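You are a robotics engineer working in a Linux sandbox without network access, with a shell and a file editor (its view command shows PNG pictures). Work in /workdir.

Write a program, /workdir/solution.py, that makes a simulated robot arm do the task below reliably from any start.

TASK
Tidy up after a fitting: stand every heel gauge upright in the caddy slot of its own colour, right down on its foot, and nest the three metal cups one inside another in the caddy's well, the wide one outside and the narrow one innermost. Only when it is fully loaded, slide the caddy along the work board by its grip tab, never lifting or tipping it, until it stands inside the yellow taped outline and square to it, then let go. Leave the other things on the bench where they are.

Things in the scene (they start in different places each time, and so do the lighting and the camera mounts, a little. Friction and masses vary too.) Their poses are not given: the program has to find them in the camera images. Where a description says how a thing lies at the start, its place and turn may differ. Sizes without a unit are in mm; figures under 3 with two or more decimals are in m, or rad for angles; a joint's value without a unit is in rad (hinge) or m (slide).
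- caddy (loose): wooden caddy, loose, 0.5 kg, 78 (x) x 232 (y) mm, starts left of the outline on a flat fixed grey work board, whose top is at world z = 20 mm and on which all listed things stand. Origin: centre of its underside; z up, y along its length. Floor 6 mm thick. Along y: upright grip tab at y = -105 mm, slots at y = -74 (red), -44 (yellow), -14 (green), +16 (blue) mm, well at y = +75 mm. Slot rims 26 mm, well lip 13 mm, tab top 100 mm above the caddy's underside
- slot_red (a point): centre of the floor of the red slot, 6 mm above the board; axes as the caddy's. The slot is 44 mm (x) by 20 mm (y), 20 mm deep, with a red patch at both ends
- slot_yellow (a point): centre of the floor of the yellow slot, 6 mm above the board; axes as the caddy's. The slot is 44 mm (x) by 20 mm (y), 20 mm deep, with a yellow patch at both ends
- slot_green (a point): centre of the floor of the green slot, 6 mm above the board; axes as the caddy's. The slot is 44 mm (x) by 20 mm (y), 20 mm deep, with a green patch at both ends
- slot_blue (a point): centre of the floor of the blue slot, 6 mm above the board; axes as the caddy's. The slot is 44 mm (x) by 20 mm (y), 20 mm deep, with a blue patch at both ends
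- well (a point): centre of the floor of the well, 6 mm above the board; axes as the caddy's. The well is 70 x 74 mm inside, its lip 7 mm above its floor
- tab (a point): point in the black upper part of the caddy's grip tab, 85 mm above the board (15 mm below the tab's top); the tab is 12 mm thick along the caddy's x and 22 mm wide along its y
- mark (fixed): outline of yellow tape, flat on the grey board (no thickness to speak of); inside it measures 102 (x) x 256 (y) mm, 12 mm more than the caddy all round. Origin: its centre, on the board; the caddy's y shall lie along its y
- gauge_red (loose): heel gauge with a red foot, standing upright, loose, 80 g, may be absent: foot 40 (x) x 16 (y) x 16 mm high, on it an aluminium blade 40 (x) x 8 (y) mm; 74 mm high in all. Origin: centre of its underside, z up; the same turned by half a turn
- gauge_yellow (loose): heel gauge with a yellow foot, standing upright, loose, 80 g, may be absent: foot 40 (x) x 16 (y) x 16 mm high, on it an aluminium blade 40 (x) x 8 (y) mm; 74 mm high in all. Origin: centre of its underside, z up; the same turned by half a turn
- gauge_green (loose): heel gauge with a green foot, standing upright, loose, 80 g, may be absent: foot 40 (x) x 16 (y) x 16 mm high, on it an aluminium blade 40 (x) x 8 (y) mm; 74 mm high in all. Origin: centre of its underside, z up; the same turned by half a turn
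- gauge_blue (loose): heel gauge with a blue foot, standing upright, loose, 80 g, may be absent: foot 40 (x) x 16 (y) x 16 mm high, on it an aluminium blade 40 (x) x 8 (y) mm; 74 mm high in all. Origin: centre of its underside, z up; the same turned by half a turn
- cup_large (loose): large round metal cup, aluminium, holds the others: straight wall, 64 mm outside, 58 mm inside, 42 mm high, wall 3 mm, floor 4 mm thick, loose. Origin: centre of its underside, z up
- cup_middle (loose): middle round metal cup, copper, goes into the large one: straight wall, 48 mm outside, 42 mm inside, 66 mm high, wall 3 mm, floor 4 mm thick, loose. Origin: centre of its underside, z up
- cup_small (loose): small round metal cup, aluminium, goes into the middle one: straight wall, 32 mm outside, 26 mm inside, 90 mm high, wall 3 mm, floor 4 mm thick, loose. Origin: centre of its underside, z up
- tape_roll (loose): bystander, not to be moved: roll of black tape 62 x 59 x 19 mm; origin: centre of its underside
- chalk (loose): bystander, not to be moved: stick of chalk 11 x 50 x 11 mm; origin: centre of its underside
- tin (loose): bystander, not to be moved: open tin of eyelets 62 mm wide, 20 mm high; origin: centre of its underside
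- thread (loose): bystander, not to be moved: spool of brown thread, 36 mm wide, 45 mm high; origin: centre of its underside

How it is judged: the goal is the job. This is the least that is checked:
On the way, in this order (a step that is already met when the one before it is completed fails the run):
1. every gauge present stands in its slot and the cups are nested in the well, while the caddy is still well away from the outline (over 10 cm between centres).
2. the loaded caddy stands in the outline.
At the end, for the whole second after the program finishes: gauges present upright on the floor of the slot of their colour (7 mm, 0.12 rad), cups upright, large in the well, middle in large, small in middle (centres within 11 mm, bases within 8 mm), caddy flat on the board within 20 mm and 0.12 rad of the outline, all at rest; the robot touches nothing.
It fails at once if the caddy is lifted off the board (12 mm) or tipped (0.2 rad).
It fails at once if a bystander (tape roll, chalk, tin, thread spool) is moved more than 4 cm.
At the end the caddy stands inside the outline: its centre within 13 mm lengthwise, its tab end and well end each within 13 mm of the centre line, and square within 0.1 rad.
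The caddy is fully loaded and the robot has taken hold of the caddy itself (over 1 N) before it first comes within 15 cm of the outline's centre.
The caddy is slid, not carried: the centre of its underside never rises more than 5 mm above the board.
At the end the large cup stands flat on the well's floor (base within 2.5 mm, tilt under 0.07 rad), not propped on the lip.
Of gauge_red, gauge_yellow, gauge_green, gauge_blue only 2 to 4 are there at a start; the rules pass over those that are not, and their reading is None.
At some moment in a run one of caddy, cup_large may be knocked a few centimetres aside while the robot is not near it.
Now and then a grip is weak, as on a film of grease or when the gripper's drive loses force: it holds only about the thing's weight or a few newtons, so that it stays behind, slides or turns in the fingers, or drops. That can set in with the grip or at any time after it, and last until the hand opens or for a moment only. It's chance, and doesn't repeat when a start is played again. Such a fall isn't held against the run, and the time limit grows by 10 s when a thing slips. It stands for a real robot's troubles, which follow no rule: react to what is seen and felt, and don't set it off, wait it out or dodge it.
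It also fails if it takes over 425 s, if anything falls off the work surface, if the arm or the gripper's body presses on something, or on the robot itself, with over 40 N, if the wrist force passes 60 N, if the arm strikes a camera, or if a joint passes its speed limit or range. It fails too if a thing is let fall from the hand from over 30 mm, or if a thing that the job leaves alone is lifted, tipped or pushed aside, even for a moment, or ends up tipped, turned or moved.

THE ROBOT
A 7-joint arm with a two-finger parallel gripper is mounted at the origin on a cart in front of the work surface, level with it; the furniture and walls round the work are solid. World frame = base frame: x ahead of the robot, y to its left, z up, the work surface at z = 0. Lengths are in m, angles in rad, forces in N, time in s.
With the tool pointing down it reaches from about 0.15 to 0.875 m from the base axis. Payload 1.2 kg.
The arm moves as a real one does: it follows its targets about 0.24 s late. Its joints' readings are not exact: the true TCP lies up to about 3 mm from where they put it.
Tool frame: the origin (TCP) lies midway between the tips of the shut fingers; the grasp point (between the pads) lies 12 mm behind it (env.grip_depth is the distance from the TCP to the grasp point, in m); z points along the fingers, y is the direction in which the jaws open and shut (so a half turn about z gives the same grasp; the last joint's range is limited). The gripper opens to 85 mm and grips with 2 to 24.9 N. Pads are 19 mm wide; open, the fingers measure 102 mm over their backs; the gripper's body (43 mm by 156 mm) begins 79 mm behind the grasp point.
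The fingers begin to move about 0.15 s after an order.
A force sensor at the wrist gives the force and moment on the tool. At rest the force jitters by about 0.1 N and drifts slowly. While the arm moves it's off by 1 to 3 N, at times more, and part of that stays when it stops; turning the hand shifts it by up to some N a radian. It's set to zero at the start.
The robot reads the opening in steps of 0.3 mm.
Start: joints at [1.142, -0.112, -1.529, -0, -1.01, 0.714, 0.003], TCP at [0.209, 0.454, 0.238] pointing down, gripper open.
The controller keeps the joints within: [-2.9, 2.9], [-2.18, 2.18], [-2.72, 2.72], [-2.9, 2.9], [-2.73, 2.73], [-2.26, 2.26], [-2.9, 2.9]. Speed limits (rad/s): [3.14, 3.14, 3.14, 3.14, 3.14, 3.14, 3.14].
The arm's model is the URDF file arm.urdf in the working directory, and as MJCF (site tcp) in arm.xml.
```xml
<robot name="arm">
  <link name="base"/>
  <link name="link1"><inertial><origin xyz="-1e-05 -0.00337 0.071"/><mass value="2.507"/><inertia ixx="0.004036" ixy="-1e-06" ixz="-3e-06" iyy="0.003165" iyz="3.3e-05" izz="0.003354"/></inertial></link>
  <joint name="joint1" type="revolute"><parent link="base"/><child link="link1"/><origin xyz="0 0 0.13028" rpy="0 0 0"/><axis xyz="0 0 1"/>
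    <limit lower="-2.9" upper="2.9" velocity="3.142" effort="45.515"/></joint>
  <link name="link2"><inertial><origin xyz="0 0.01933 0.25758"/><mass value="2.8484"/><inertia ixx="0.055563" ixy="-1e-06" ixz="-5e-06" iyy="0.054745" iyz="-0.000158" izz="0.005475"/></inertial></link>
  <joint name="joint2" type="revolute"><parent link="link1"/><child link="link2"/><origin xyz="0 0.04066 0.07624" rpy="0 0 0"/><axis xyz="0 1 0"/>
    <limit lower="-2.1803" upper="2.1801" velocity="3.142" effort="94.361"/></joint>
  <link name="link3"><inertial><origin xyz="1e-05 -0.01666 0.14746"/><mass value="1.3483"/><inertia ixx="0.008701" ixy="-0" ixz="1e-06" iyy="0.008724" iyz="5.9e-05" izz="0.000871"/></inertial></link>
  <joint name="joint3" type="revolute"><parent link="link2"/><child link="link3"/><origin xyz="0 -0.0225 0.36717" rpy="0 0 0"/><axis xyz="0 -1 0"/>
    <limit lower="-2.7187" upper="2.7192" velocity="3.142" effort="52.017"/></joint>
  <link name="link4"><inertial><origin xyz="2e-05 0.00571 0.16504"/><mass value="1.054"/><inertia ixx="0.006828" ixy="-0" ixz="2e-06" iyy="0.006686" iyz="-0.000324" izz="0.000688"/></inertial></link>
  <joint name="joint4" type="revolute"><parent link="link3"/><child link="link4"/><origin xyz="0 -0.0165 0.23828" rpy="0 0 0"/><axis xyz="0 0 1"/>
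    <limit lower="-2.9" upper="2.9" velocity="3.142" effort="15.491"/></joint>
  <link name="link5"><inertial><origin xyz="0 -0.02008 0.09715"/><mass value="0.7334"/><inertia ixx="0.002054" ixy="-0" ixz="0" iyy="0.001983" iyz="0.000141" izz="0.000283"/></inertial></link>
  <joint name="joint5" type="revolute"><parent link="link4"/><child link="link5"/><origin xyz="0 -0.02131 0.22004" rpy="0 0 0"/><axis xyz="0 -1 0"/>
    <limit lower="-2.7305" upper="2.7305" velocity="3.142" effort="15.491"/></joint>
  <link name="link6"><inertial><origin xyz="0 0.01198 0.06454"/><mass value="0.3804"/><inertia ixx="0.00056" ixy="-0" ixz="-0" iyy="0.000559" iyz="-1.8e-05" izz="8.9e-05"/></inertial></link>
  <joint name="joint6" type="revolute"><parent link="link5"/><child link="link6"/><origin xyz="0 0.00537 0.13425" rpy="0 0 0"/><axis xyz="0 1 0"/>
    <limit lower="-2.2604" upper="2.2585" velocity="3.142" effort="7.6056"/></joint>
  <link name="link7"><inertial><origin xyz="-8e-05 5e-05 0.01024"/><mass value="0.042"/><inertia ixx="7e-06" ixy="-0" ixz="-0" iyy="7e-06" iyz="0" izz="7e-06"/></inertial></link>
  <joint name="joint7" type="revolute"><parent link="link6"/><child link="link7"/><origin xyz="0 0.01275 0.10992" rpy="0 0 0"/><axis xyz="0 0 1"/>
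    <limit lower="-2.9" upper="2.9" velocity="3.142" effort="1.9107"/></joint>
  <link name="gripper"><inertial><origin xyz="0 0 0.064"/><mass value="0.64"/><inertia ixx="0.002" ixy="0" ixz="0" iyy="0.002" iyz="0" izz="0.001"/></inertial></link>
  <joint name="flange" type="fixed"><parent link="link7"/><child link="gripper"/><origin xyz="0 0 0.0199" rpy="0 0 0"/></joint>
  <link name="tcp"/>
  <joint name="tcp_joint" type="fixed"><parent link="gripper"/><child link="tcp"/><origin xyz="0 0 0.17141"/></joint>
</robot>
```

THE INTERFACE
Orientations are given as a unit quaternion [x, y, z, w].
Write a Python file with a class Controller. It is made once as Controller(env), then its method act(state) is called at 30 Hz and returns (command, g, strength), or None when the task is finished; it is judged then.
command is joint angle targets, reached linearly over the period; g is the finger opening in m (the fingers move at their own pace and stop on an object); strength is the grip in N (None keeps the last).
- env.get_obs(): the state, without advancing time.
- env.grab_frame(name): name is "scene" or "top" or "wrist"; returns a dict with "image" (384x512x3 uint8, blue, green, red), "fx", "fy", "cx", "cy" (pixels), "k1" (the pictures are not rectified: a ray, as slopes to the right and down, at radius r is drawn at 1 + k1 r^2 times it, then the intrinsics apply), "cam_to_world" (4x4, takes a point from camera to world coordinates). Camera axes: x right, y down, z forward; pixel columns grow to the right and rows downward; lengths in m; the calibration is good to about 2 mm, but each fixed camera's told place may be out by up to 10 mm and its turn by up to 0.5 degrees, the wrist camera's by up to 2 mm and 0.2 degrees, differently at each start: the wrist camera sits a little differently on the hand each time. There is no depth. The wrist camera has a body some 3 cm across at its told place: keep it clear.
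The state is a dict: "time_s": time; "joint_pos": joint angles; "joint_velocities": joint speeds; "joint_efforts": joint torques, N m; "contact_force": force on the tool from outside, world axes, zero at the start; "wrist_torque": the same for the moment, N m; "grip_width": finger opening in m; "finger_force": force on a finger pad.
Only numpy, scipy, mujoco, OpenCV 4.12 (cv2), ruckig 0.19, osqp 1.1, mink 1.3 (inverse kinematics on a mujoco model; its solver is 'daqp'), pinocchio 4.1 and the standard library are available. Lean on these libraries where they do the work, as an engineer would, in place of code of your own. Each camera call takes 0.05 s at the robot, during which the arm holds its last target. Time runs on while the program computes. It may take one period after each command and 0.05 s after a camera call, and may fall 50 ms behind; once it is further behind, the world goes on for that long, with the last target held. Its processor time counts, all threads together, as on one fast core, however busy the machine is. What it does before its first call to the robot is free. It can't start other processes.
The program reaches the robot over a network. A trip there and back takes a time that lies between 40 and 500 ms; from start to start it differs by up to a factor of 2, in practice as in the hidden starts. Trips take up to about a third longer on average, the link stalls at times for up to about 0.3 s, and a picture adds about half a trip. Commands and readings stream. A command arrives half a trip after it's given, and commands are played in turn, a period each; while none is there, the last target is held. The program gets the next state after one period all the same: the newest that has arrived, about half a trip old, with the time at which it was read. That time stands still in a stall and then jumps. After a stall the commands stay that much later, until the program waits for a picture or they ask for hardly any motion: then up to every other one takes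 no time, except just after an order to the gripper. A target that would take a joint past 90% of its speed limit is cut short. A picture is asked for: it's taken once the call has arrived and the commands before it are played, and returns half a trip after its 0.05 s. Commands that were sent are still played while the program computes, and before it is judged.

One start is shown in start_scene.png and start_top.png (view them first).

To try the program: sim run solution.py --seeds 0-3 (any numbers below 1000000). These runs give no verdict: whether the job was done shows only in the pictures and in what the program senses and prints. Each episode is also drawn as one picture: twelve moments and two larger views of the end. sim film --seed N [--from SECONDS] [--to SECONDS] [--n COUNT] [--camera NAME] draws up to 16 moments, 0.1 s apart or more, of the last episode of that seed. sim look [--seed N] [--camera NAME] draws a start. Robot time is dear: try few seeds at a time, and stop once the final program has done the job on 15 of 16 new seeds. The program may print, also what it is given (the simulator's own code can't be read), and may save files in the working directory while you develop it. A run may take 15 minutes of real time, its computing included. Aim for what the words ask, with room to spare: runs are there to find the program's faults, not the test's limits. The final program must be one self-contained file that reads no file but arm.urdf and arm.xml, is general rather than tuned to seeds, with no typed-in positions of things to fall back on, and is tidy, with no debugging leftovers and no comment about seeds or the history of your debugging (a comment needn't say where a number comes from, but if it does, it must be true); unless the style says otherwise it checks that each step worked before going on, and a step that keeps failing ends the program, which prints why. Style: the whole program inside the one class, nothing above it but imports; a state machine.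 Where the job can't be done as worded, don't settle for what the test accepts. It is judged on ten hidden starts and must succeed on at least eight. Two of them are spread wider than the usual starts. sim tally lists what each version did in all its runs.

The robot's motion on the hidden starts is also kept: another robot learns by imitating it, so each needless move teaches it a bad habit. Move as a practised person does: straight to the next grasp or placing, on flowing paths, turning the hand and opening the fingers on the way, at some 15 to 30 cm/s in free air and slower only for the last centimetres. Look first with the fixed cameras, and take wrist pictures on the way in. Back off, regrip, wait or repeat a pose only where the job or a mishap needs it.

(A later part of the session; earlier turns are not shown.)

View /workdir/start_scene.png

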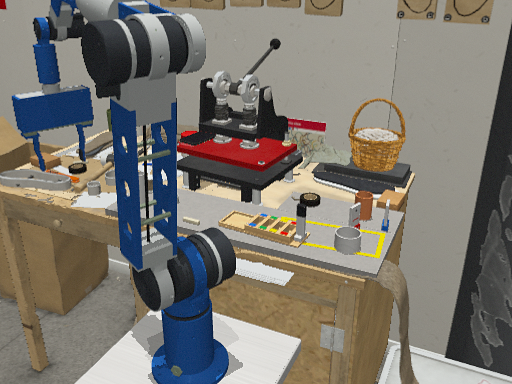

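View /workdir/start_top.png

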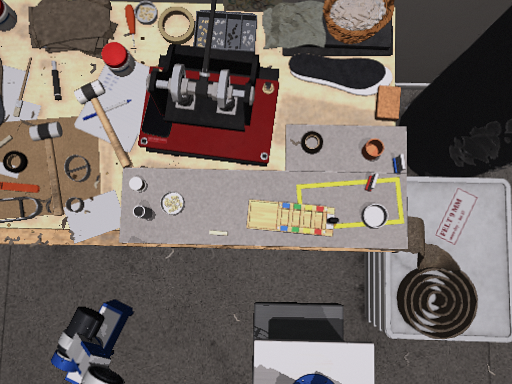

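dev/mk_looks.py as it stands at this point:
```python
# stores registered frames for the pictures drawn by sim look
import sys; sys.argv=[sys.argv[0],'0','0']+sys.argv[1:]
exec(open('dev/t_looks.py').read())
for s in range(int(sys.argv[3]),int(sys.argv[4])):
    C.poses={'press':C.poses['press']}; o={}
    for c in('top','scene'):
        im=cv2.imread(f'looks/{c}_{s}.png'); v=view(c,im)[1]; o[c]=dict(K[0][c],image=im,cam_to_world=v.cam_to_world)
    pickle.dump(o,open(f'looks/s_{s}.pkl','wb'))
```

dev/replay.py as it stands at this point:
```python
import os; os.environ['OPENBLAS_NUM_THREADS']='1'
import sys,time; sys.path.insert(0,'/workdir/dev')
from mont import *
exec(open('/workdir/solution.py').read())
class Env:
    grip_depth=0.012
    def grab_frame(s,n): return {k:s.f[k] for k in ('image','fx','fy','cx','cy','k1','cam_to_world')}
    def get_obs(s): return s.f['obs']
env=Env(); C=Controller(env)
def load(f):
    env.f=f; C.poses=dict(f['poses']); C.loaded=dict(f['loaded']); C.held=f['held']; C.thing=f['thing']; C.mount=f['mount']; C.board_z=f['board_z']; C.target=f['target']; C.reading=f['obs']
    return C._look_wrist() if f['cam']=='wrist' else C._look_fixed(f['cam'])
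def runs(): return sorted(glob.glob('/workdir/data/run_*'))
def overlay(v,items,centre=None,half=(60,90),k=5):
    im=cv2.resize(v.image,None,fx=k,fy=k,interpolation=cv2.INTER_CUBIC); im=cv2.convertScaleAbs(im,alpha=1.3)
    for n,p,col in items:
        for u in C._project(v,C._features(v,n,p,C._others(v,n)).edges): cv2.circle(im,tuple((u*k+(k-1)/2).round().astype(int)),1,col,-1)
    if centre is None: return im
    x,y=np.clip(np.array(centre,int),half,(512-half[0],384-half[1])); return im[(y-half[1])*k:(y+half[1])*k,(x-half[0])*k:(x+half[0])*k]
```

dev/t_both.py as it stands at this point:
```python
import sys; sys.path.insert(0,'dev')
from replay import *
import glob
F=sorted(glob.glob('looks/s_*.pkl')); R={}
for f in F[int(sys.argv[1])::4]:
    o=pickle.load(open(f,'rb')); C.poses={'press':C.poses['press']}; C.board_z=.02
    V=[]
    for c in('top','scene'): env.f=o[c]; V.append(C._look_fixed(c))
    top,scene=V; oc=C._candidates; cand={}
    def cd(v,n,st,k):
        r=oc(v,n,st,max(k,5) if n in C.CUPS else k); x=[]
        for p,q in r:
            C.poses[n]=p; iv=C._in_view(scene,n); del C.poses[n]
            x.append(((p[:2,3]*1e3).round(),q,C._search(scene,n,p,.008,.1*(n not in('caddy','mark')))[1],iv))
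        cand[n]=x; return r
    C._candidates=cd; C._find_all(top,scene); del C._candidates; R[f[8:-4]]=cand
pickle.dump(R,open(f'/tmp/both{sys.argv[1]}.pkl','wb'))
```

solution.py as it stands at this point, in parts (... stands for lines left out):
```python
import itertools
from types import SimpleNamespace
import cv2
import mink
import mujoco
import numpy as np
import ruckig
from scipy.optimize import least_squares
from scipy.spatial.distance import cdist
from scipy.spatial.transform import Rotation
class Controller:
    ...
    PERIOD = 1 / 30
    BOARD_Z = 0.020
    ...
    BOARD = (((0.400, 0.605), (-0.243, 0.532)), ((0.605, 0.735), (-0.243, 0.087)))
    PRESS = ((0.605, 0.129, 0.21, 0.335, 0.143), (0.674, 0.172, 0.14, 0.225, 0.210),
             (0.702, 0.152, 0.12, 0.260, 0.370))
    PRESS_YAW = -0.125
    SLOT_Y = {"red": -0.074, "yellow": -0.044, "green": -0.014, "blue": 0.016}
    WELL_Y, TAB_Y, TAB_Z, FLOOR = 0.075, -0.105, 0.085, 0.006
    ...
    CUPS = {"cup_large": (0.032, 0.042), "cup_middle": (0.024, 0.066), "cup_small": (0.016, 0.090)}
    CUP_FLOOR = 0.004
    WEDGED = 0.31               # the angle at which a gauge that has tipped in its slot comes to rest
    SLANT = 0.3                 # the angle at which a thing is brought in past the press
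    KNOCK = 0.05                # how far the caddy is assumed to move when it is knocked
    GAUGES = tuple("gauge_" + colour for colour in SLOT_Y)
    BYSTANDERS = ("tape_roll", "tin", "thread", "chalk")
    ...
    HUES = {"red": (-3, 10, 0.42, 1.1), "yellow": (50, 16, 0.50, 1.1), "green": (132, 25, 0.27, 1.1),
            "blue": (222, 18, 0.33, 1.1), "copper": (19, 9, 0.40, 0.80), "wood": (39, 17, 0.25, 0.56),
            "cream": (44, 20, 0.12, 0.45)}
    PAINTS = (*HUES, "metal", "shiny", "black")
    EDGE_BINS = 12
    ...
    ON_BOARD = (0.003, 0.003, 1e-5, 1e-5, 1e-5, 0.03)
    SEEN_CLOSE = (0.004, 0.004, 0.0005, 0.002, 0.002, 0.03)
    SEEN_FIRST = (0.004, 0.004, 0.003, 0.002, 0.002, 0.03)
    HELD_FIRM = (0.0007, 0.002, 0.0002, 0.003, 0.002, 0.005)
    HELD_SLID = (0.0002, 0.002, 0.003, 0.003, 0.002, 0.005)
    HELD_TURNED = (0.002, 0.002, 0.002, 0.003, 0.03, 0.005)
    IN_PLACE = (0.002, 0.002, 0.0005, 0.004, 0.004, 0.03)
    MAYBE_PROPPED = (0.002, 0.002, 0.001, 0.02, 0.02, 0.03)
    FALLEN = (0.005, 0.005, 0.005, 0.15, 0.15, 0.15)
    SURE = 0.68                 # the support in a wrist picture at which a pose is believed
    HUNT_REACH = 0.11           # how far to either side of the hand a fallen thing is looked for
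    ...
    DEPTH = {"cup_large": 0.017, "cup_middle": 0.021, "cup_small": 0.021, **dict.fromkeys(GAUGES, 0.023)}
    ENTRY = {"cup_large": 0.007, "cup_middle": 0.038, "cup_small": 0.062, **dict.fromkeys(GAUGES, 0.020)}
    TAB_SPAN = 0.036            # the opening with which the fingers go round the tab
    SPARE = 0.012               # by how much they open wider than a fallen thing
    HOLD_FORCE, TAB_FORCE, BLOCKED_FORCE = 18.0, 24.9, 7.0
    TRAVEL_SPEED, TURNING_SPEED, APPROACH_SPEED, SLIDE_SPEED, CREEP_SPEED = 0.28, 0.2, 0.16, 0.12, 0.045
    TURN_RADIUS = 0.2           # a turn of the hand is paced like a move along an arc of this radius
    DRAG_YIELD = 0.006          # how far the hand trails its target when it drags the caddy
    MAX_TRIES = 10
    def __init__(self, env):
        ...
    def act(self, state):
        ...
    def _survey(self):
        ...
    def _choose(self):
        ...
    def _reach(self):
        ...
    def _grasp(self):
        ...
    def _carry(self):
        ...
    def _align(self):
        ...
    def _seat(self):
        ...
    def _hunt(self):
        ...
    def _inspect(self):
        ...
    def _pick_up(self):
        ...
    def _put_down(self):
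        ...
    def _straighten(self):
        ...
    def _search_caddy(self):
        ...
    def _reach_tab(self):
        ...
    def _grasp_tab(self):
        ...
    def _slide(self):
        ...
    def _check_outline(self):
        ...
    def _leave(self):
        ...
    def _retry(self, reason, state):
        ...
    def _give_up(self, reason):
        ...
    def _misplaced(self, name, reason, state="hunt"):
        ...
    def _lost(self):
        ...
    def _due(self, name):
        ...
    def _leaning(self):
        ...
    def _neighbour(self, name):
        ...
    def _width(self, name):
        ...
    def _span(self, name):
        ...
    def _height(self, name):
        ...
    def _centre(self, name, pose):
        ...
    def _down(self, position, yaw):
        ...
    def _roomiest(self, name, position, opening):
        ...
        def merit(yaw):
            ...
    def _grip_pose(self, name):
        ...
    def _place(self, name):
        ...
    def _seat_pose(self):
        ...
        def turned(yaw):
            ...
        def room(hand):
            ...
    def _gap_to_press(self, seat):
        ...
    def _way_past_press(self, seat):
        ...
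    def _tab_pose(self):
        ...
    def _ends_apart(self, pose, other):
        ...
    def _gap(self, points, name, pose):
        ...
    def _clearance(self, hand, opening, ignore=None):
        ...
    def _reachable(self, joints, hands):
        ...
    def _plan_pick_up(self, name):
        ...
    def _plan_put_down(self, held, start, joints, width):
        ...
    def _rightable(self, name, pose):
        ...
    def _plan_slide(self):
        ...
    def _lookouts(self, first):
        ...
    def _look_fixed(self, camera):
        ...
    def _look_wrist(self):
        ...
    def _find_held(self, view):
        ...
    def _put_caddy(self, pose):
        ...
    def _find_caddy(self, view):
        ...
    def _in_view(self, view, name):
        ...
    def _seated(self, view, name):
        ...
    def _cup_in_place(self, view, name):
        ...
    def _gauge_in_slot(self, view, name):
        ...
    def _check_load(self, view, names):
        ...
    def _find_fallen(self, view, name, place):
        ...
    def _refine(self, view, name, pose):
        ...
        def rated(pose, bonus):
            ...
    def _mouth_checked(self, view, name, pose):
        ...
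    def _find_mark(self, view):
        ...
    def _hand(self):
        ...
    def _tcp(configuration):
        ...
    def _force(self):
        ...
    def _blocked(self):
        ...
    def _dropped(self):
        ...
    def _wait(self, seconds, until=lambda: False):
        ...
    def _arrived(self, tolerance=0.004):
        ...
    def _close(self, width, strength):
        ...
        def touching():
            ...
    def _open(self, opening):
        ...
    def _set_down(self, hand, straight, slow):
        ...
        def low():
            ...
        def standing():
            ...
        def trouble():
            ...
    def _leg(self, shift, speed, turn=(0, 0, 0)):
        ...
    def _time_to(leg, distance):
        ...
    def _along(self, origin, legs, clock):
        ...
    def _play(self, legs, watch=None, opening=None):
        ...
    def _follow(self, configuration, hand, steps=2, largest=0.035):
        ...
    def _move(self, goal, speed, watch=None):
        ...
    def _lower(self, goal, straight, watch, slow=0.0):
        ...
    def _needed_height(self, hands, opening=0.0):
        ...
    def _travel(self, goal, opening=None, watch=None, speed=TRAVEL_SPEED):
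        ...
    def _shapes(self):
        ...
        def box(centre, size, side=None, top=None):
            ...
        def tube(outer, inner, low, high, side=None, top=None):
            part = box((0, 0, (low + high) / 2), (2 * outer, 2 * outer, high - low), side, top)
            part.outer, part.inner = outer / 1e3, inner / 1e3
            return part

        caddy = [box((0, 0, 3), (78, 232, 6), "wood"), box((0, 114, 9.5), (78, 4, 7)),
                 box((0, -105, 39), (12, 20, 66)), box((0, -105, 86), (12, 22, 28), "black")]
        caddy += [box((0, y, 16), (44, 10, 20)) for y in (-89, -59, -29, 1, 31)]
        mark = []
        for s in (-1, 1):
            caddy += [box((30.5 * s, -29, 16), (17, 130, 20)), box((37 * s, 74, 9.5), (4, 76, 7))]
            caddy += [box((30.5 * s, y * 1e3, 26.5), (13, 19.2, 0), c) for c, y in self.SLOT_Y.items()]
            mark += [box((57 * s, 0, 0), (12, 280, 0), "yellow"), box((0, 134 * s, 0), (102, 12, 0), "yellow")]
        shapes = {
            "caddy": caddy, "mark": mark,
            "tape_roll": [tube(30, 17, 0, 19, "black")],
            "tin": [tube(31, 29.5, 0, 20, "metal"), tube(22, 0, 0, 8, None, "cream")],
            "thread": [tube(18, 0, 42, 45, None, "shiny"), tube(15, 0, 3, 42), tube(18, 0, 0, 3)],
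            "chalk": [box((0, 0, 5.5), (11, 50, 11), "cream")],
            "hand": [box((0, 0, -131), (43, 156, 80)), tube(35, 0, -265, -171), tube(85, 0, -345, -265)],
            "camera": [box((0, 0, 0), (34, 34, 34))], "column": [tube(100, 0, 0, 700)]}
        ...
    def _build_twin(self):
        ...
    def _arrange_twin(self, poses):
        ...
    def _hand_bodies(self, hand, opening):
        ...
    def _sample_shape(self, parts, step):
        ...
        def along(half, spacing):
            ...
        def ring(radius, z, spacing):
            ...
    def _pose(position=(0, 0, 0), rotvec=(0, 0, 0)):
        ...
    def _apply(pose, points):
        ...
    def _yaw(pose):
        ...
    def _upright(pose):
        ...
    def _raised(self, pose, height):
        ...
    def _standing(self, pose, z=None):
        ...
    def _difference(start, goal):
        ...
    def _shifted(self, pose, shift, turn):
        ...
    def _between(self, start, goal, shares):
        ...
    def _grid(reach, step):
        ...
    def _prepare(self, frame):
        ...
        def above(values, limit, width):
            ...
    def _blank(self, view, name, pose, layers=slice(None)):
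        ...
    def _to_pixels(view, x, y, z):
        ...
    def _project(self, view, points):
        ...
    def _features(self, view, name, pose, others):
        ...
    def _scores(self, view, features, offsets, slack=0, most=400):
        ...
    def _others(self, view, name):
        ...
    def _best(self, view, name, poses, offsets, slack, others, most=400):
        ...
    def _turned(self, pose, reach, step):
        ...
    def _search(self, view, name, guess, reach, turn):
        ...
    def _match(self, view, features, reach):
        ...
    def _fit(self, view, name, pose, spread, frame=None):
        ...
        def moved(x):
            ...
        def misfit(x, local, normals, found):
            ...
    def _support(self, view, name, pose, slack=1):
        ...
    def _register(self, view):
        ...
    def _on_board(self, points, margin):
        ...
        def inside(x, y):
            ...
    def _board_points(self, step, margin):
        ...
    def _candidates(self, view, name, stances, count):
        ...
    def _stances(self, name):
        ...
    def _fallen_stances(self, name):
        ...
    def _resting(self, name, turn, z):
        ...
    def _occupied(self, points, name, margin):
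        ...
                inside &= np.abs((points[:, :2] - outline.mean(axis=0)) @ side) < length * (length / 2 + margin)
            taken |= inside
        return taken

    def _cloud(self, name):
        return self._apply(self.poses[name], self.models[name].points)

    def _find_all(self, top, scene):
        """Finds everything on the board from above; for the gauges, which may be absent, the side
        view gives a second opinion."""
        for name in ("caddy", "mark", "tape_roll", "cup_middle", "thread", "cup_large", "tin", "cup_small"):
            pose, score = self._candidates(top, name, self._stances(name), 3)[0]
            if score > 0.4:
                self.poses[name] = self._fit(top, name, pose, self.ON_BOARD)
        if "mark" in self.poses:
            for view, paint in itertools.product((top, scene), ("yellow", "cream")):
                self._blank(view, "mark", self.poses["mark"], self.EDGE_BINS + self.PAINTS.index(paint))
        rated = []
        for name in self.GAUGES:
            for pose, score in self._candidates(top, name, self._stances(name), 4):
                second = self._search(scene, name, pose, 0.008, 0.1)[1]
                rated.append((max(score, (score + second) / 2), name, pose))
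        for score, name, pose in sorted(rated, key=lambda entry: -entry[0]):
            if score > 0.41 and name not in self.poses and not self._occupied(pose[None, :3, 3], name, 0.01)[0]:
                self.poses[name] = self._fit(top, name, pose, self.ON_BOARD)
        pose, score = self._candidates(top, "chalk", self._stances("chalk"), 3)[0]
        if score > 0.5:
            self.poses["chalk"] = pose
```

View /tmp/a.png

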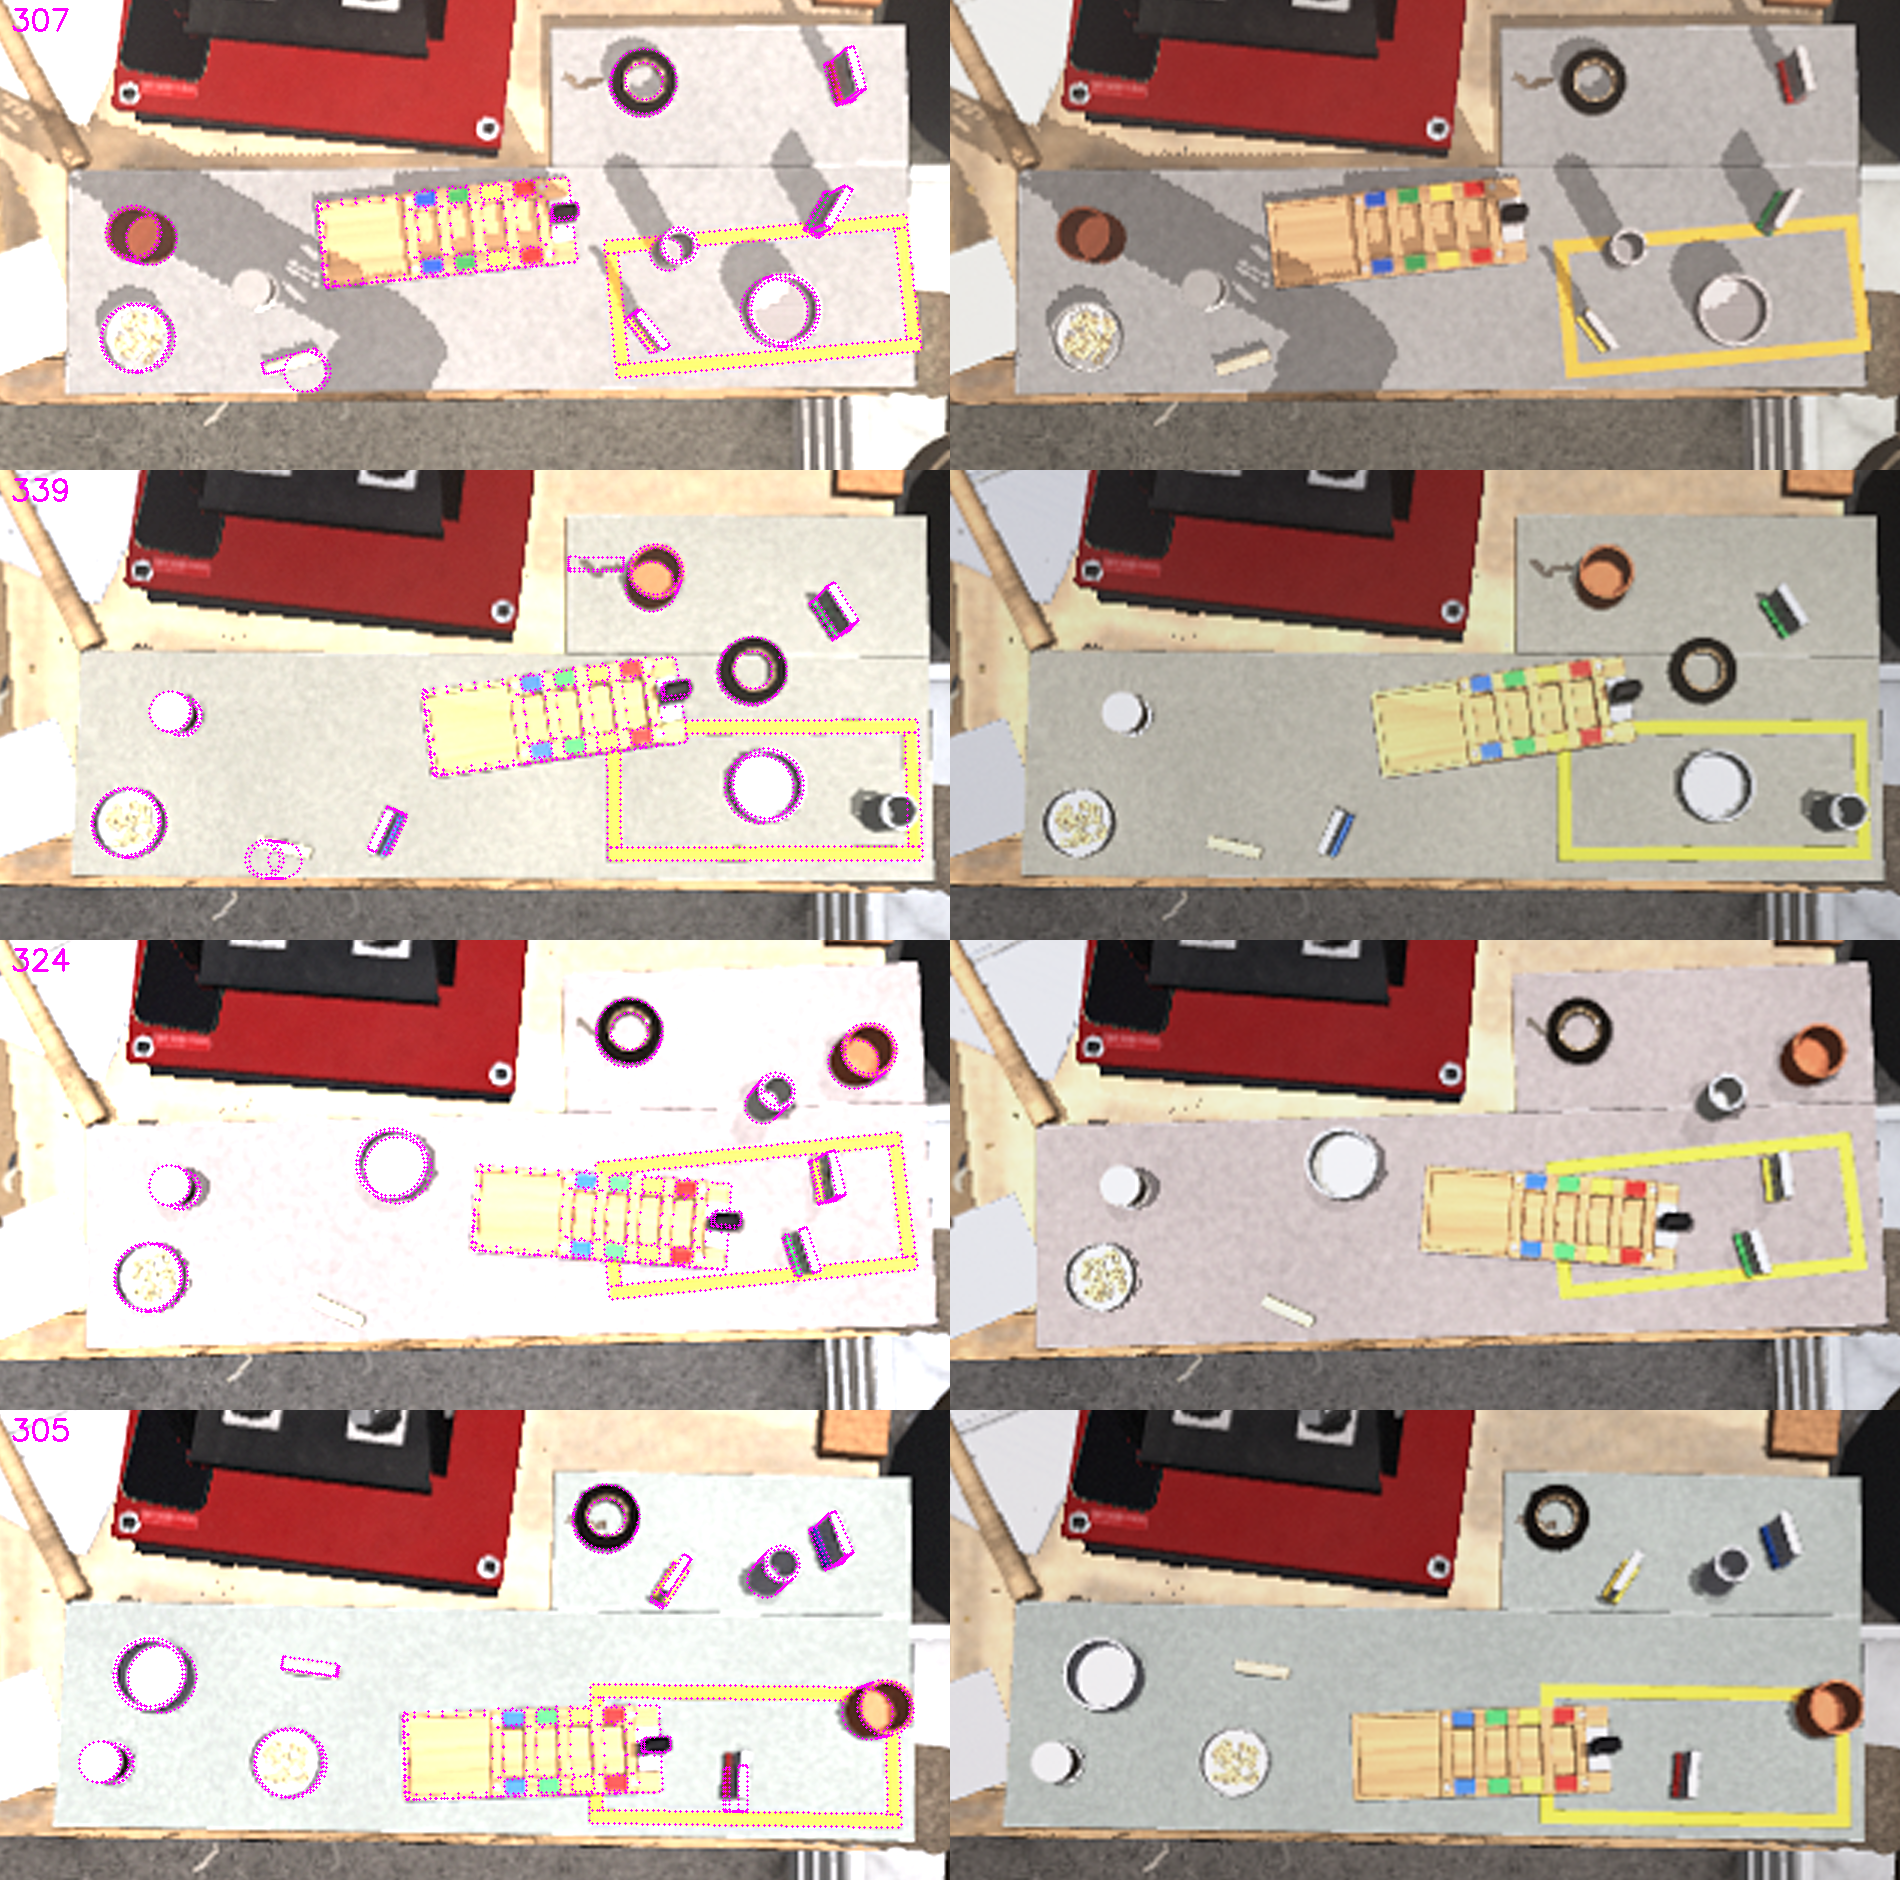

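```bash
cd /workdir && python - <<'E'
exec(open('dev/ed.py').read())
i=s.index("    def _find_all(self, top, scene):")
s=s[:i]+'''    def _rating(self, scene, name, pose, score):
        """A score from the top view, amended by what the side view shows of the same pose, and
        marked down if the thing would jut out over the board's edge."""
        features, model = self._features(scene, name, pose, self._others(scene, name)), self.models[name]
        tells = len(features.edges) > 0.2 * len(model.points)
        if name in self.GAUGES:
            tells = tells and np.sum(features.layers == model.layers[0]) >= 8
        if tells:
            score += np.clip(self._search(scene, name, pose, 0.008, 0.1)[1] - 0.4, -0.15, 0.35) / 2
        juts = name not in ("caddy", "mark") and not self._on_board(self._apply(pose, model.points), 0.0).all()
        return score - 0.1 * juts

    def _find_all(self, top, scene):
        """Finds everything on the board, the most distinctive things first. Within a group the
        best rated match has first claim on a place."""
        for group in (("caddy",), ("mark",), ("tape_roll", "cup_middle"), ("cup_large", "tin"),
                      (*self.GAUGES, "chalk"), ("thread",), ("cup_small",)):
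            rated = [(self._rating(scene, name, pose, score), name, pose) for name in group
                     for pose, score in self._candidates(top, name, self._stances(name), 4)]
            for rating, name, pose in sorted(rated, key=lambda entry: -entry[0]):
                free = name not in self.poses and not self._occupied(pose[None, :3, 3], name, 0.01)[0]
                if free and rating > (0.55 if name == "chalk" else 0.37):
                    self.poses[name] = self._fit(top, name, pose, self.ON_BOARD)
            if "mark" in group and "mark" in self.poses:
                for view, paint in itertools.product((top, scene), ("yellow", "cream")):
                    self._blank(view, "mark", self.poses["mark"], self.EDGE_BINS + self.PAINTS.index(paint))
'''
rep("tube(100, 0, 0, 700)","tube(65, 0, 0, 700)")
save()
E
(for s in $(seq 340 379); do for c in top scene; do f=$(sim look --seed $s --camera $c | awk '{print $2}'); cp $f looks/${c}_$s.png; done; done; for a in 340 350 360 370; do python dev/mk_looks.py $a $((a+10)) & done; wait)
cat > dev/t_both.py <<'E'
import sys; sys.path.insert(0,'dev')
from replay import *
import glob
F=sorted(glob.glob('looks/s_*.pkl'))
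for f in F[int(sys.argv[1])::4]:
    o=pickle.load(open(f,'rb')); C.poses={'press':C.poses['press']}; C.board_z=.02
    V=[]; t=time.process_time()
    for c in('top','scene'): env.f=o[c]; V.append(C._look_fixed(c))
    top,scene=V; orr=C._rating; cand={}
    def rt(sc,n,p,q):
        r=orr(sc,n,p,q); cand.setdefault(n,[]).append((r,p)); return r
    C._rating=rt; C._find_all(top,scene); del C._rating; out=[]; t=time.process_time()-t
    for n,x in cand.items():
        a=[r for r,p in x if n in C.poses and np.linalg.norm((p-C.poses[n])[:2,3])<.025]
        b=[r for r,p in x if (n not in C.poses or np.linalg.norm((p-C.poses[n])[:2,3])>=.025) and not C._occupied(p[None,:3,3],n,.01)[0]]
        out.append('%s %2.0f/%2.0f'%(n.split('_')[-1][:3],100*max(a,default=0),100*max(b,default=0)))
    print(f[8:-4].rjust(3),' '.join(out),'%.1fs'%t,flush=True)
    im=cv2.resize(top.image,None,fx=2,fy=2,interpolation=cv2.INTER_CUBIC)
    for n,p in C.poses.items():
        if n=='press': continue
        u=C._project(top,C._apply(p,np.array((0,0,C.models[n].points[:,2].max()))))*2
        cv2.circle(im,tuple(u.astype(int)),2,(255,0,255),-1); cv2.putText(im,n.split('_')[-1][:2],tuple((u+(8,-8)).astype(int)),0,.45,(160,0,160),1,cv2.LINE_AA)
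    im=im[230:510,190:830].copy(); cv2.putText(im,f[8:-4],(5,20),0,.7,(255,0,0),2); cv2.imwrite(f'looks/o_{f[8:-4]}.png',im)
E
for a in 0 1 2 3; do python dev/t_both.py $a > /tmp/b$a.txt & done; wait; sort /tmp/b?.txt
```

```text
  0 cad 79/17 mar 101/66 rol 72/11 mid 84/ 0 lar 74/33 tin 68/31 red 66/19 yel 64/25 gre 78/ 0 blu 59/16 cha 75/53 thr 76/27 sma 87/45 1.3s
  1 cad 76/22 mar 92/67 rol 78/13 mid 83/ 0 lar 78/ 0 tin 65/20 red 59/ 0 yel 56/ 0 gre 68/ 8 blu 61/ 0 cha 73/ 0 thr 81/10 sma 79/38 1.4s
  2 cad 84/26 mar 93/66 rol 80/ 9 mid 74/26 lar 82/30 tin 68/ 0 red  0/ 0 yel 67/22 gre 65/22 blu  0/ 0 cha 71/27 thr 73/24 sma 77/40 1.4s
  5 cad 69/22 mar 99/76 rol 74/ 0 mid 82/23 lar 75/ 0 tin 66/23 red 62/20 yel 68/21 gre 58/ 0 blu 68/ 0 cha  0/48 thr 71/40 sma 69/32 1.3s
  6 cad 70/25 mar 104/71 rol 53/ 8 mid 81/ 0 lar 65/29 tin 65/20 red 64/ 0 yel 68/28 gre 55/ 0 blu 68/32 cha  0/50 thr 74/24 sma 64/36 1.4s
  8 cad 60/19 mar 89/54 rol 58/ 9 mid 61/21 lar 76/23 tin 67/24 red 55/16 yel 59/20 gre 73/24 blu  0/24 cha  0/48 thr 71/29 sma 78/31 1.3s
 10 cad 66/28 mar 85/47 rol 59/14 mid 81/19 lar 68/17 tin 62/ 6 red 60/30 yel 62/ 0 gre 70/20 blu 78/ 0 cha 68/42 thr 74/19 sma 71/26 1.4s
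 11 cad 87/28 mar 104/67 rol 84/ 0 mid 94/22 lar 66/55 tin 62/ 0 red 75/15 yel  0/27 gre 67/16 blu  0/ 0 cha 68/35 thr 74/35 sma 75/43 1.4s
 14 cad 61/20 mar 81/41 rol 63/ 4 mid 86/31 lar 76/ 0 tin 74/ 0 red  0/ 0 yel 61/20 gre 50/ 0 blu  0/ 0 cha 63/33 thr 77/24 sma 65/30 1.3s
 18 cad 74/22 mar 105/59 rol 59/ 3 mid 88/ 0 lar 84/ 0 tin 63/ 0 red  0/17 yel 59/23 gre 53/21 blu  0/ 0 cha 76/37 thr 77/24 sma 83/25 1.4s
 19 cad 76/21 mar 109/81 rol 62/ 0 mid 88/20 lar 82/ 0 tin 68/ 0 red  0/ 0 yel 61/ 0 gre 60/20 blu  0/ 0 cha 70/ 0 thr 78/18 sma 74/33 1.4s
 20 cad 85/22 mar 105/81 rol 78/13 mid 89/12 lar 72/50 tin 67/ 0 red 66/22 yel 72/22 gre 62/22 blu 56/18 cha 75/30 thr 82/38 sma 75/36 1.3s
 23 cad 80/22 mar 75/41 rol 65/ 4 mid 85/39 lar 76/35 tin 81/46 red  0/11 yel 67/21 gre 73/ 0 blu 68/ 0 cha 82/55 thr 79/24 sma 78/45 1.4s
300 cad 77/21 mar 87/73 rol 64/ 2 mid 90/26 lar 72/28 tin 69/ 0 red  0/ 0 yel  0/24 gre 62/21 blu 60/19 cha 71/36 thr 74/39 sma 71/46 1.3s
301 cad 76/22 mar 97/58 rol 63/16 mid 86/ 0 lar 77/ 0 tin 70/ 0 red  0/ 0 yel 68/33 gre  0/14 blu 70/22 cha 79/ 0 thr 79/27 sma 71/56 1.3s
302 cad 77/28 mar 95/57 rol 79/ 2 mid 76/26 lar 69/ 0 tin 81/ 0 red 61/22 yel 55/23 gre 74/ 0 blu 73/ 0 cha  0/40 thr 67/27 sma 73/30 1.3s
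303 cad 78/25 mar 88/59 rol 79/ 0 mid 85/ 0 lar 77/31 tin 72/21 red 63/ 0 yel 63/ 0 gre 65/36 blu 64/24 cha  0/54 thr 82/28 sma 80/46 1.3s
304 cad 73/31 mar 110/70 rol 54/ 7 mid 85/ 0 lar 78/32 tin 64/ 0 red 56/ 0 yel 62/19 gre  0/ 0 blu  0/ 0 cha 73/ 0 thr 79/30 sma 73/33 1.3s
305 cad 74/22 mar 103/79 rol 66/ 0 mid 89/ 0 lar 75/30 tin 65/21 red 72/ 0 yel 64/ 0 gre  0/ 0 blu 75/20 cha  0/51 thr 75/25 sma 76/33 1.3s
306 cad 85/23 mar 71/38 rol 60/ 5 mid 85/31 lar 82/ 0 tin 64/ 0 red 64/28 yel  0/21 gre 61/ 0 blu  0/ 0 cha 74/34 thr 73/ 0 sma 63/28 1.3s
307 cad 73/29 mar 100/54 rol 53/ 9 mid 79/21 lar 73/39 tin 74/ 0 red 68/ 8 yel 63/22 gre 56/13 blu  0/18 cha 73/48 thr 53/31 sma 67/44 1.3s
308 cad 85/26 mar 101/63 rol 75/10 mid 89/ 0 lar 82/ 0 tin 60/ 0 red 75/ 0 yel 52/ 0 gre  0/ 0 blu 73/ 0 cha 67/ 0 thr 73/24 sma 78/36 1.3s
309 cad 76/25 mar 96/66 rol 78/17 mid 83/30 lar 72/26 tin 71/ 0 red 71/ 0 yel 68/22 gre 70/17 blu 78/27 cha 73/37 thr 76/26 sma 74/25 1.4s
310 cad 71/21 mar 87/44 rol 74/12 mid 70/23 lar 69/42 tin 57/ 0 red  0/ 0 yel 65/17 gre 64/ 0 blu 62/ 0 cha 71/32 thr 76/22 sma 67/36 1.3s
311 cad 72/23 mar 102/70 rol 60/10 mid 87/ 0 lar 77/43 tin 71/ 0 red  0/ 0 yel 60/ 0 gre 72/26 blu 72/22 cha 69/32 thr 77/19 sma 70/28 1.3s
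312 cad 76/24 mar 91/55 rol 73/12 mid 91/31 lar 76/26 tin 65/ 0 red 64/ 0 yel 57/ 0 gre 75/22 blu 53/14 cha 63/ 0 thr 76/25 sma 73/46 1.3s
313 cad 82/28 mar 96/64 rol 83/12 mid 72/ 0 lar 87/ 0 tin 65/ 0 red 72/16 yel  0/23 gre 50/14 blu 69/19 cha 64/42 thr 78/18 sma 76/29 1.3s
314 cad 77/24 mar 99/48 rol 61/11 mid 89/37 lar 80/19 tin 65/ 0 red 51/ 0 yel  0/22 gre 82/ 0 blu  0/ 0 cha 68/28 thr 75/30 sma 77/25 1.3s
315 cad 80/30 mar 90/57 rol 74/ 5 mid 74/15 lar 80/25 tin 68/ 0 red  0/ 0 yel 54/20 gre  0/ 0 blu 64/ 0 cha 82/ 0 thr 78/19 sma 72/46 1.4s
316 cad 79/27 mar 87/58 rol 79/13 mid 74/ 0 lar 86/42 tin 57/ 0 red 64/20 yel 55/17 gre 69/22 blu  0/ 0 cha 58/40 thr 75/57 sma 78/42 1.3s
317 cad 51/17 mar 104/81 rol 42/ 9 mid 85/ 0 lar 66/ 0 tin 63/ 0 red  0/ 0 yel 59/26 gre 71/ 0 blu 71/ 0 cha 64/ 0 thr 78/22 sma 80/39 1.4s
318 cad 58/16 mar 100/63 rol 60/ 6 mid 71/ 0 lar 70/16 tin 77/15 red  0/24 yel 45/26 gre 61/21 blu 74/28 cha  0/33 thr 55/34 sma 52/49 1.3s
319 cad 64/22 mar 88/63 rol 59/ 9 mid 88/ 0 lar 78/ 0 tin 71/ 0 red 76/27 yel 49/24 gre 67/ 0 blu  0/ 0 cha 73/ 0 thr 76/28 sma 70/46 1.3s
320 cad 75/30 mar 101/72 rol 81/11 mid 83/26 lar 76/24 tin 69/ 0 red 73/ 0 yel 71/22 gre 53/ 0 blu 67/ 0 cha 56/29 thr 73/26 sma 76/31 1.3s
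321 cad 72/16 mar 80/53 rol 72/11 mid 80/12 lar 78/19 tin 64/ 0 red 66/ 0 yel 78/ 0 gre 53/21 blu 70/ 0 cha 67/ 0 thr 74/18 sma 74/28 1.3s
322 cad 74/31 mar 98/56 rol 70/ 4 mid 86/ 0 lar 86/ 0 tin 60/30 red 61/ 0 yel 42/24 gre 44/ 0 blu  0/ 0 cha 68/ 0 thr 74/22 sma 72/22 1.3s
323 cad 70/29 mar 94/61 rol 61/ 5 mid 89/ 0 lar 78/ 0 tin 64/ 0 red  0/ 0 yel 60/24 gre 69/15 blu 69/ 0 cha 74/25 thr 76/26 sma 81/24 1.3s
324 cad 67/22 mar 104/69 rol 63/ 5 mid 91/ 0 lar 73/ 0 tin 71/ 0 red  0/25 yel 66/ 0 gre 78/ 0 blu  0/25 cha  0/38 thr 69/26 sma 67/30 1.3s
325 cad 77/28 mar 97/48 rol 58/ 2 mid 77/ 0 lar 77/30 tin 69/ 0 red 59/10 yel 53/23 gre 51/12 blu 67/ 0 cha 72/ 0 thr 76/30 sma 72/27 1.4s
326 cad 74/21 mar 106/66 rol 67/13 mid 91/ 0 lar 82/33 tin 70/ 0 red 56/21 yel  0/26 gre  0/ 0 blu 74/24 cha 59/34 thr 78/19 sma 72/30 1.3s
327 cad 79/23 mar 99/58 rol 71/ 1 mid 79/20 lar 80/ 0 tin 61/20 red 58/25 yel 66/24 gre  0/ 0 blu 68/ 0 cha 79/41 thr 75/33 sma 75/36 1.3s
328 cad 86/22 mar 99/68 rol 81/15 mid 73/ 0 lar 83/ 0 tin 73/ 0 red  0/ 0 yel 63/30 gre 62/ 0 blu 73/ 0 cha 82/ 0 thr 75/21 sma 64/34 1.3s
329 cad 67/15 mar 108/70 rol 51/ 7 mid 85/ 0 lar 80/21 tin 65/ 0 red 62/ 0 yel 56/24 gre  0/ 0 blu  0/ 0 cha 74/ 0 thr 74/29 sma 75/40 1.3s
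330 cad 72/23 mar 90/59 rol 65/ 2 mid 81/ 0 lar 71/23 tin 79/ 0 red 59/ 0 yel 62/24 gre 62/ 0 blu  0/ 0 cha 64/26 thr 76/41 sma 68/50 1.3s
331 cad 70/25 mar 79/51 rol 64/ 9 mid 73/ 0 lar 84/17 tin 62/ 0 red 70/20 yel  0/27 gre 57/ 0 blu 69/ 0 cha 68/25 thr 74/10 sma 63/32 1.3s
332 cad 80/29 mar 111/76 rol 78/ 8 mid 86/ 0 lar 85/29 tin 64/ 0 red  0/ 0 yel 42/21 gre  0/ 0 blu 72/ 0 cha 71/40 thr 78/29 sma 85/40 1.3s
333 cad 79/25 mar 83/50 rol 60/ 5 mid 91/ 0 lar 76/16 tin 70/ 0 red  0/ 0 yel 66/23 gre  0/ 0 blu 73/ 0 cha 75/49 thr 73/14 sma 79/36 1.3s
334 cad 81/22 mar 94/59 rol 56/ 9 mid 71/26 lar 80/45 tin 63/18 red 66/23 yel  0/21 gre 65/23 blu 69/27 cha  0/51 thr 78/41 sma 83/49 1.3s
335 cad 89/24 mar 62/30 rol 62/ 9 mid 86/15 lar 80/46 tin 70/ 0 red 62/ 0 yel 61/20 gre 79/20 blu 59/ 0 cha 73/23 thr 75/36 sma 83/43 1.4s
336 cad 76/19 mar 95/54 rol 70/11 mid 88/ 0 lar 81/34 tin 63/ 0 red 52/ 0 yel 66/21 gre 83/ 0 blu 74/ 0 cha 61/23 thr 74/20 sma 72/19 1.3s
337 cad 72/13 mar 78/40 rol 77/ 3 mid 88/13 lar 85/16 tin 73/ 0 red 70/ 0 yel 56/23 gre 60/15 blu  0/ 0 cha 74/24 thr 75/23 sma 70/27 1.3s
338 cad 77/25 mar 100/66 rol 73/13 mid 84/16 lar 65/27 tin 66/ 0 red 74/18 yel 60/22 gre 69/19 blu  0/ 0 cha 66/42 thr 77/21 sma 78/43 1.3s
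339 cad 59/12 mar 108/63 rol 69/15 mid 90/ 0 lar 72/26 tin 72/34 red  0/24 yel  0/23 gre 68/17 blu 53/ 0 cha  0/49 thr 72/24 sma 60/47 1.3s
340 cad 72/25 mar 87/55 rol 58/ 9 mid 79/20 lar 83/ 0 tin 57/29 red 50/20 yel 53/24 gre 72/34 blu  0/ 0 cha 57/53 thr 74/12 sma 73/30 1.3s
341 cad 78/16 mar 103/72 rol 68/ 8 mid 84/ 0 lar 73/31 tin 69/ 0 red 75/ 0 yel 63/19 gre 56/ 0 blu 69/ 0 cha 77/24 thr 77/42 sma 84/37 1.3s
342 cad 73/25 mar 102/86 rol 80/ 5 mid 82/35 lar 80/18 tin 62/ 0 red  0/ 0 yel  0/21 gre 72/26 blu 63/ 0 cha 69/ 0 thr 77/19 sma 63/ 0 1.3s
343 cad 79/22 mar 101/60 rol 64/ 9 mid 77/23 lar 84/48 tin 56/ 0 red 68/20 yel  0/23 gre 61/24 blu  0/ 0 cha 67/39 thr 78/43 sma 74/41 1.3s
344 cad 74/22 mar 94/69 rol 55/14 mid 86/22 lar 80/38 tin 60/16 red 66/ 0 yel 60/27 gre 71/18 blu 71/ 0 cha 77/29 thr 74/38 sma 74/44 1.4s
345 cad 82/25 mar 103/60 rol 77/16 mid 86/ 0 lar 66/28 tin 62/ 0 red 68/12 yel 68/21 gre  0/ 0 blu 76/18 cha 69/22 thr 77/48 sma 68/34 1.3s
346 cad 67/23 mar 93/65 rol 74/11 mid 86/ 0 lar 83/ 0 tin 83/ 0 red  0/ 0 yel 59/20 gre 71/ 0 blu 65/ 0 cha 74/51 thr 73/ 0 sma 79/37 1.3s
347 cad 81/25 mar 98/72 rol 83/11 mid 91/29 lar 75/24 tin 60/14 red  0/ 0 yel  0/25 gre 71/27 blu 64/24 cha 66/45 thr 73/45 sma 80/35 1.3s
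348 cad 75/26 mar 97/53 rol 57/12 mid 92/ 0 lar 67/25 tin 58/ 0 red 75/ 0 yel 67/20 gre 68/ 0 blu 84/18 cha 58/26 thr 74/21 sma 60/35 1.3s
349 cad 75/25 mar 96/67 rol 66/14 mid 90/27 lar 90/16 tin 74/ 0 red 70/17 yel 54/19 gre 73/26 blu  0/ 0 cha 77/25 thr 76/25 sma 78/45 1.3s
350 cad 72/25 mar 91/64 rol 50/12 mid 89/ 0 lar 81/36 tin 67/26 red 47/ 0 yel 53/21 gre 68/23 blu 78/ 0 cha  0/53 thr 72/26 sma 68/34 1.3s
351 cad 68/24 mar 83/32 rol 51/ 0 mid 86/18 lar 81/23 tin 68/16 red 66/19 yel 50/21 gre 68/20 blu 73/ 0 cha  0/52 thr 75/27 sma 77/31 1.3s
352 cad 72/22 mar 101/65 rol 59/10 mid 76/ 0 lar 81/27 tin 58/ 0 red 59/ 0 yel 73/22 gre 46/ 0 blu  0/ 0 cha 68/46 thr 75/24 sma 76/32 1.3s
353 cad 79/22 mar 92/56 rol 75/ 9 mid 84/33 lar 82/34 tin 71/ 0 red 64/28 yel 46/25 gre 67/ 0 blu 65/ 0 cha 65/ 0 thr 76/33 sma 69/48 1.3s
354 cad 73/26 mar 96/72 rol 56/ 9 mid 87/26 lar 70/40 tin 73/38 red 61/17 yel 65/19 gre 64/23 blu 61/ 0 cha 71/ 0 thr 80/32 sma 71/40 1.3s
355 cad 79/22 mar 110/78 rol 66/12 mid 81/ 0 lar 76/27 tin 69/ 0 red 68/26 yel 62/21 gre 77/ 9 blu 55/16 cha 65/34 thr 81/22 sma 73/36 1.4s
356 cad 81/22 mar 103/71 rol 84/16 mid 72/ 0 lar 89/43 tin 67/ 0 red  0/11 yel 62/ 0 gre 65/ 0 blu 74/ 0 cha 83/23 thr 76/30 sma 76/36 1.3s
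357 cad 77/36 mar 105/68 rol 64/10 mid 86/45 lar 86/ 0 tin 68/ 0 red 71/ 0 yel 62/20 gre  0/17 blu 52/20 cha 73/23 thr 74/45 sma 80/52 1.3s
358 cad 63/22 mar 103/63 rol 50/ 7 mid 90/33 lar 72/ 0 tin 73/43 red 61/ 0 yel 63/21 gre  0/ 0 blu 51/ 0 cha 86/ 0 thr 77/42 sma 75/43 1.3s
359 cad 76/23 mar 93/63 rol 63/14 mid 79/ 0 lar 83/44 tin 74/ 0 red  0/ 0 yel 74/ 0 gre 67/ 0 blu  0/ 0 cha 84/41 thr 83/39 sma 86/36 1.3s
360 cad 81/29 mar 99/69 rol 70/14 mid 85/ 0 lar 83/ 0 tin 62/ 0 red 75/18 yel 62/26 gre 62/ 0 blu 54/ 0 cha  0/35 thr 76/30 sma 80/43 1.3s
361 cad 84/26 mar 101/65 rol 79/11 mid 84/ 0 lar 74/26 tin 66/27 red 61/ 0 yel 55/23 gre 65/19 blu  0/ 0 cha  0/52 thr 72/24 sma 62/25 1.3s
362 cad 74/23 mar 98/69 rol 63/10 mid 90/20 lar 72/36 tin 71/ 0 red  0/ 0 yel  0/29 gre 63/18 blu 54/ 0 cha 76/27 thr 79/28 sma 67/38 1.3s
363 cad 82/25 mar 95/63 rol 79/ 2 mid 89/15 lar 84/30 tin 77/13 red 70/36 yel 55/ 0 gre 57/ 0 blu 72/ 0 cha 73/38 thr 75/ 0 sma 83/22 1.4s
364 cad 80/22 mar 94/66 rol 80/17 mid 86/21 lar 72/31 tin 81/ 0 red 76/ 0 yel 66/18 gre 74/17 blu 43/ 0 cha 70/39 thr 81/27 sma 63/42 1.4s
365 cad 55/19 mar 97/66 rol 65/ 0 mid 73/ 0 lar 66/ 0 tin 67/23 red 68/ 0 yel 62/ 0 gre 68/ 0 blu 77/14 cha  0/46 thr 73/27 sma 63/29 1.3s
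366 cad 76/34 mar 104/66 rol 83/ 0 mid 75/22 lar 71/ 0 tin 80/ 0 red  0/ 0 yel 66/21 gre 81/ 0 blu  0/ 0 cha 59/42 thr 74/21 sma 57/37 1.3s
367 cad 85/36 mar 89/58 rol 62/10 mid 86/ 0 lar 75/39 tin 65/32 red 64/10 yel  0/27 gre 63/ 0 blu 71/ 0 cha 83/45 thr 76/51 sma 78/48 1.4s
368 cad 84/23 mar 106/72 rol 75/ 0 mid 89/ 0 lar 83/ 0 tin 66/29 red 67/ 0 yel  0/ 0 gre 63/26 blu 75/ 0 cha  0/52 thr 74/31 sma 60/42 1.3s
369 cad 76/18 mar 96/61 rol 77/ 3 mid 86/ 0 lar 85/ 0 tin 77/ 0 red 68/ 0 yel  0/22 gre 60/12 blu 66/ 0 cha 75/35 thr 75/18 sma 70/21 1.3s
370 cad 75/16 mar 96/64 rol 72/12 mid 84/ 0 lar 68/ 0 tin 68/ 0 red 63/16 yel 77/22 gre 66/17 blu 64/ 0 cha 76/37 thr 77/ 0 sma 71/23 1.3s
371 cad 79/36 mar 81/57 rol 76/13 mid 92/ 0 lar 79/39 tin 67/ 0 red  0/ 0 yel 53/26 gre 62/ 0 blu 69/46 cha 61/22 thr 74/49 sma 61/46 1.4s
372 cad 75/29 mar 67/52 rol 64/ 0 mid 92/ 0 lar 71/ 0 tin 60/ 0 red 59/18 yel 66/23 gre 71/24 blu 68/ 0 cha  0/50 thr 73/26 sma 73/31 1.3s
373 cad 77/26 mar 96/61 rol  0/ 6 mid 68/ 0 lar 83/50 tin 84/68 red 76/25 yel 73/22 gre 65/13 blu 61/20 cha 70/57 thr 73/44 sma 71/42 1.4s
374 cad 71/21 mar 83/66 rol 76/ 0 mid 93/25 lar 80/31 tin 69/ 0 red  0/12 yel 53/22 gre 58/26 blu 75/ 0 cha 63/ 0 thr 73/22 sma 76/30 1.3s
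375 cad 85/23 mar 72/52 rol 79/12 mid 90/ 0 lar 80/27 tin 80/ 0 red 84/ 0 yel 49/ 0 gre 74/ 0 blu  0/ 0 cha 77/ 0 thr 71/25 sma 78/51 1.4s
376 cad 80/14 mar 97/71 rol 61/ 6 mid 76/32 lar 67/49 tin 56/ 0 red 77/ 0 yel 50/23 gre 68/17 blu 67/ 0 cha 74/24 thr 78/30 sma 66/44 1.4s
377 cad 78/33 mar 94/56 rol 79/ 7 mid 90/ 0 lar 78/ 0 tin 72/ 0 red 66/ 0 yel 54/22 gre  0/ 0 blu 55/ 0 cha 65/36 thr 75/35 sma 71/44 1.3s
378 cad 75/23 mar 95/63 rol 59/ 0 mid 72/ 0 lar 78/29 tin 55/50 red 71/17 yel 70/ 0 gre 72/19 blu 74/ 0 cha 71/21 thr 73/39 sma 82/39 1.3s
379 cad 79/34 mar 104/61 rol 65/15 mid 89/31 lar 86/ 0 tin 61/ 0 red 73/ 0 yel 59/ 0 gre  0/ 0 blu  0/ 0 cha 79/35 thr 75/26 sma 74/32 1.4s
```

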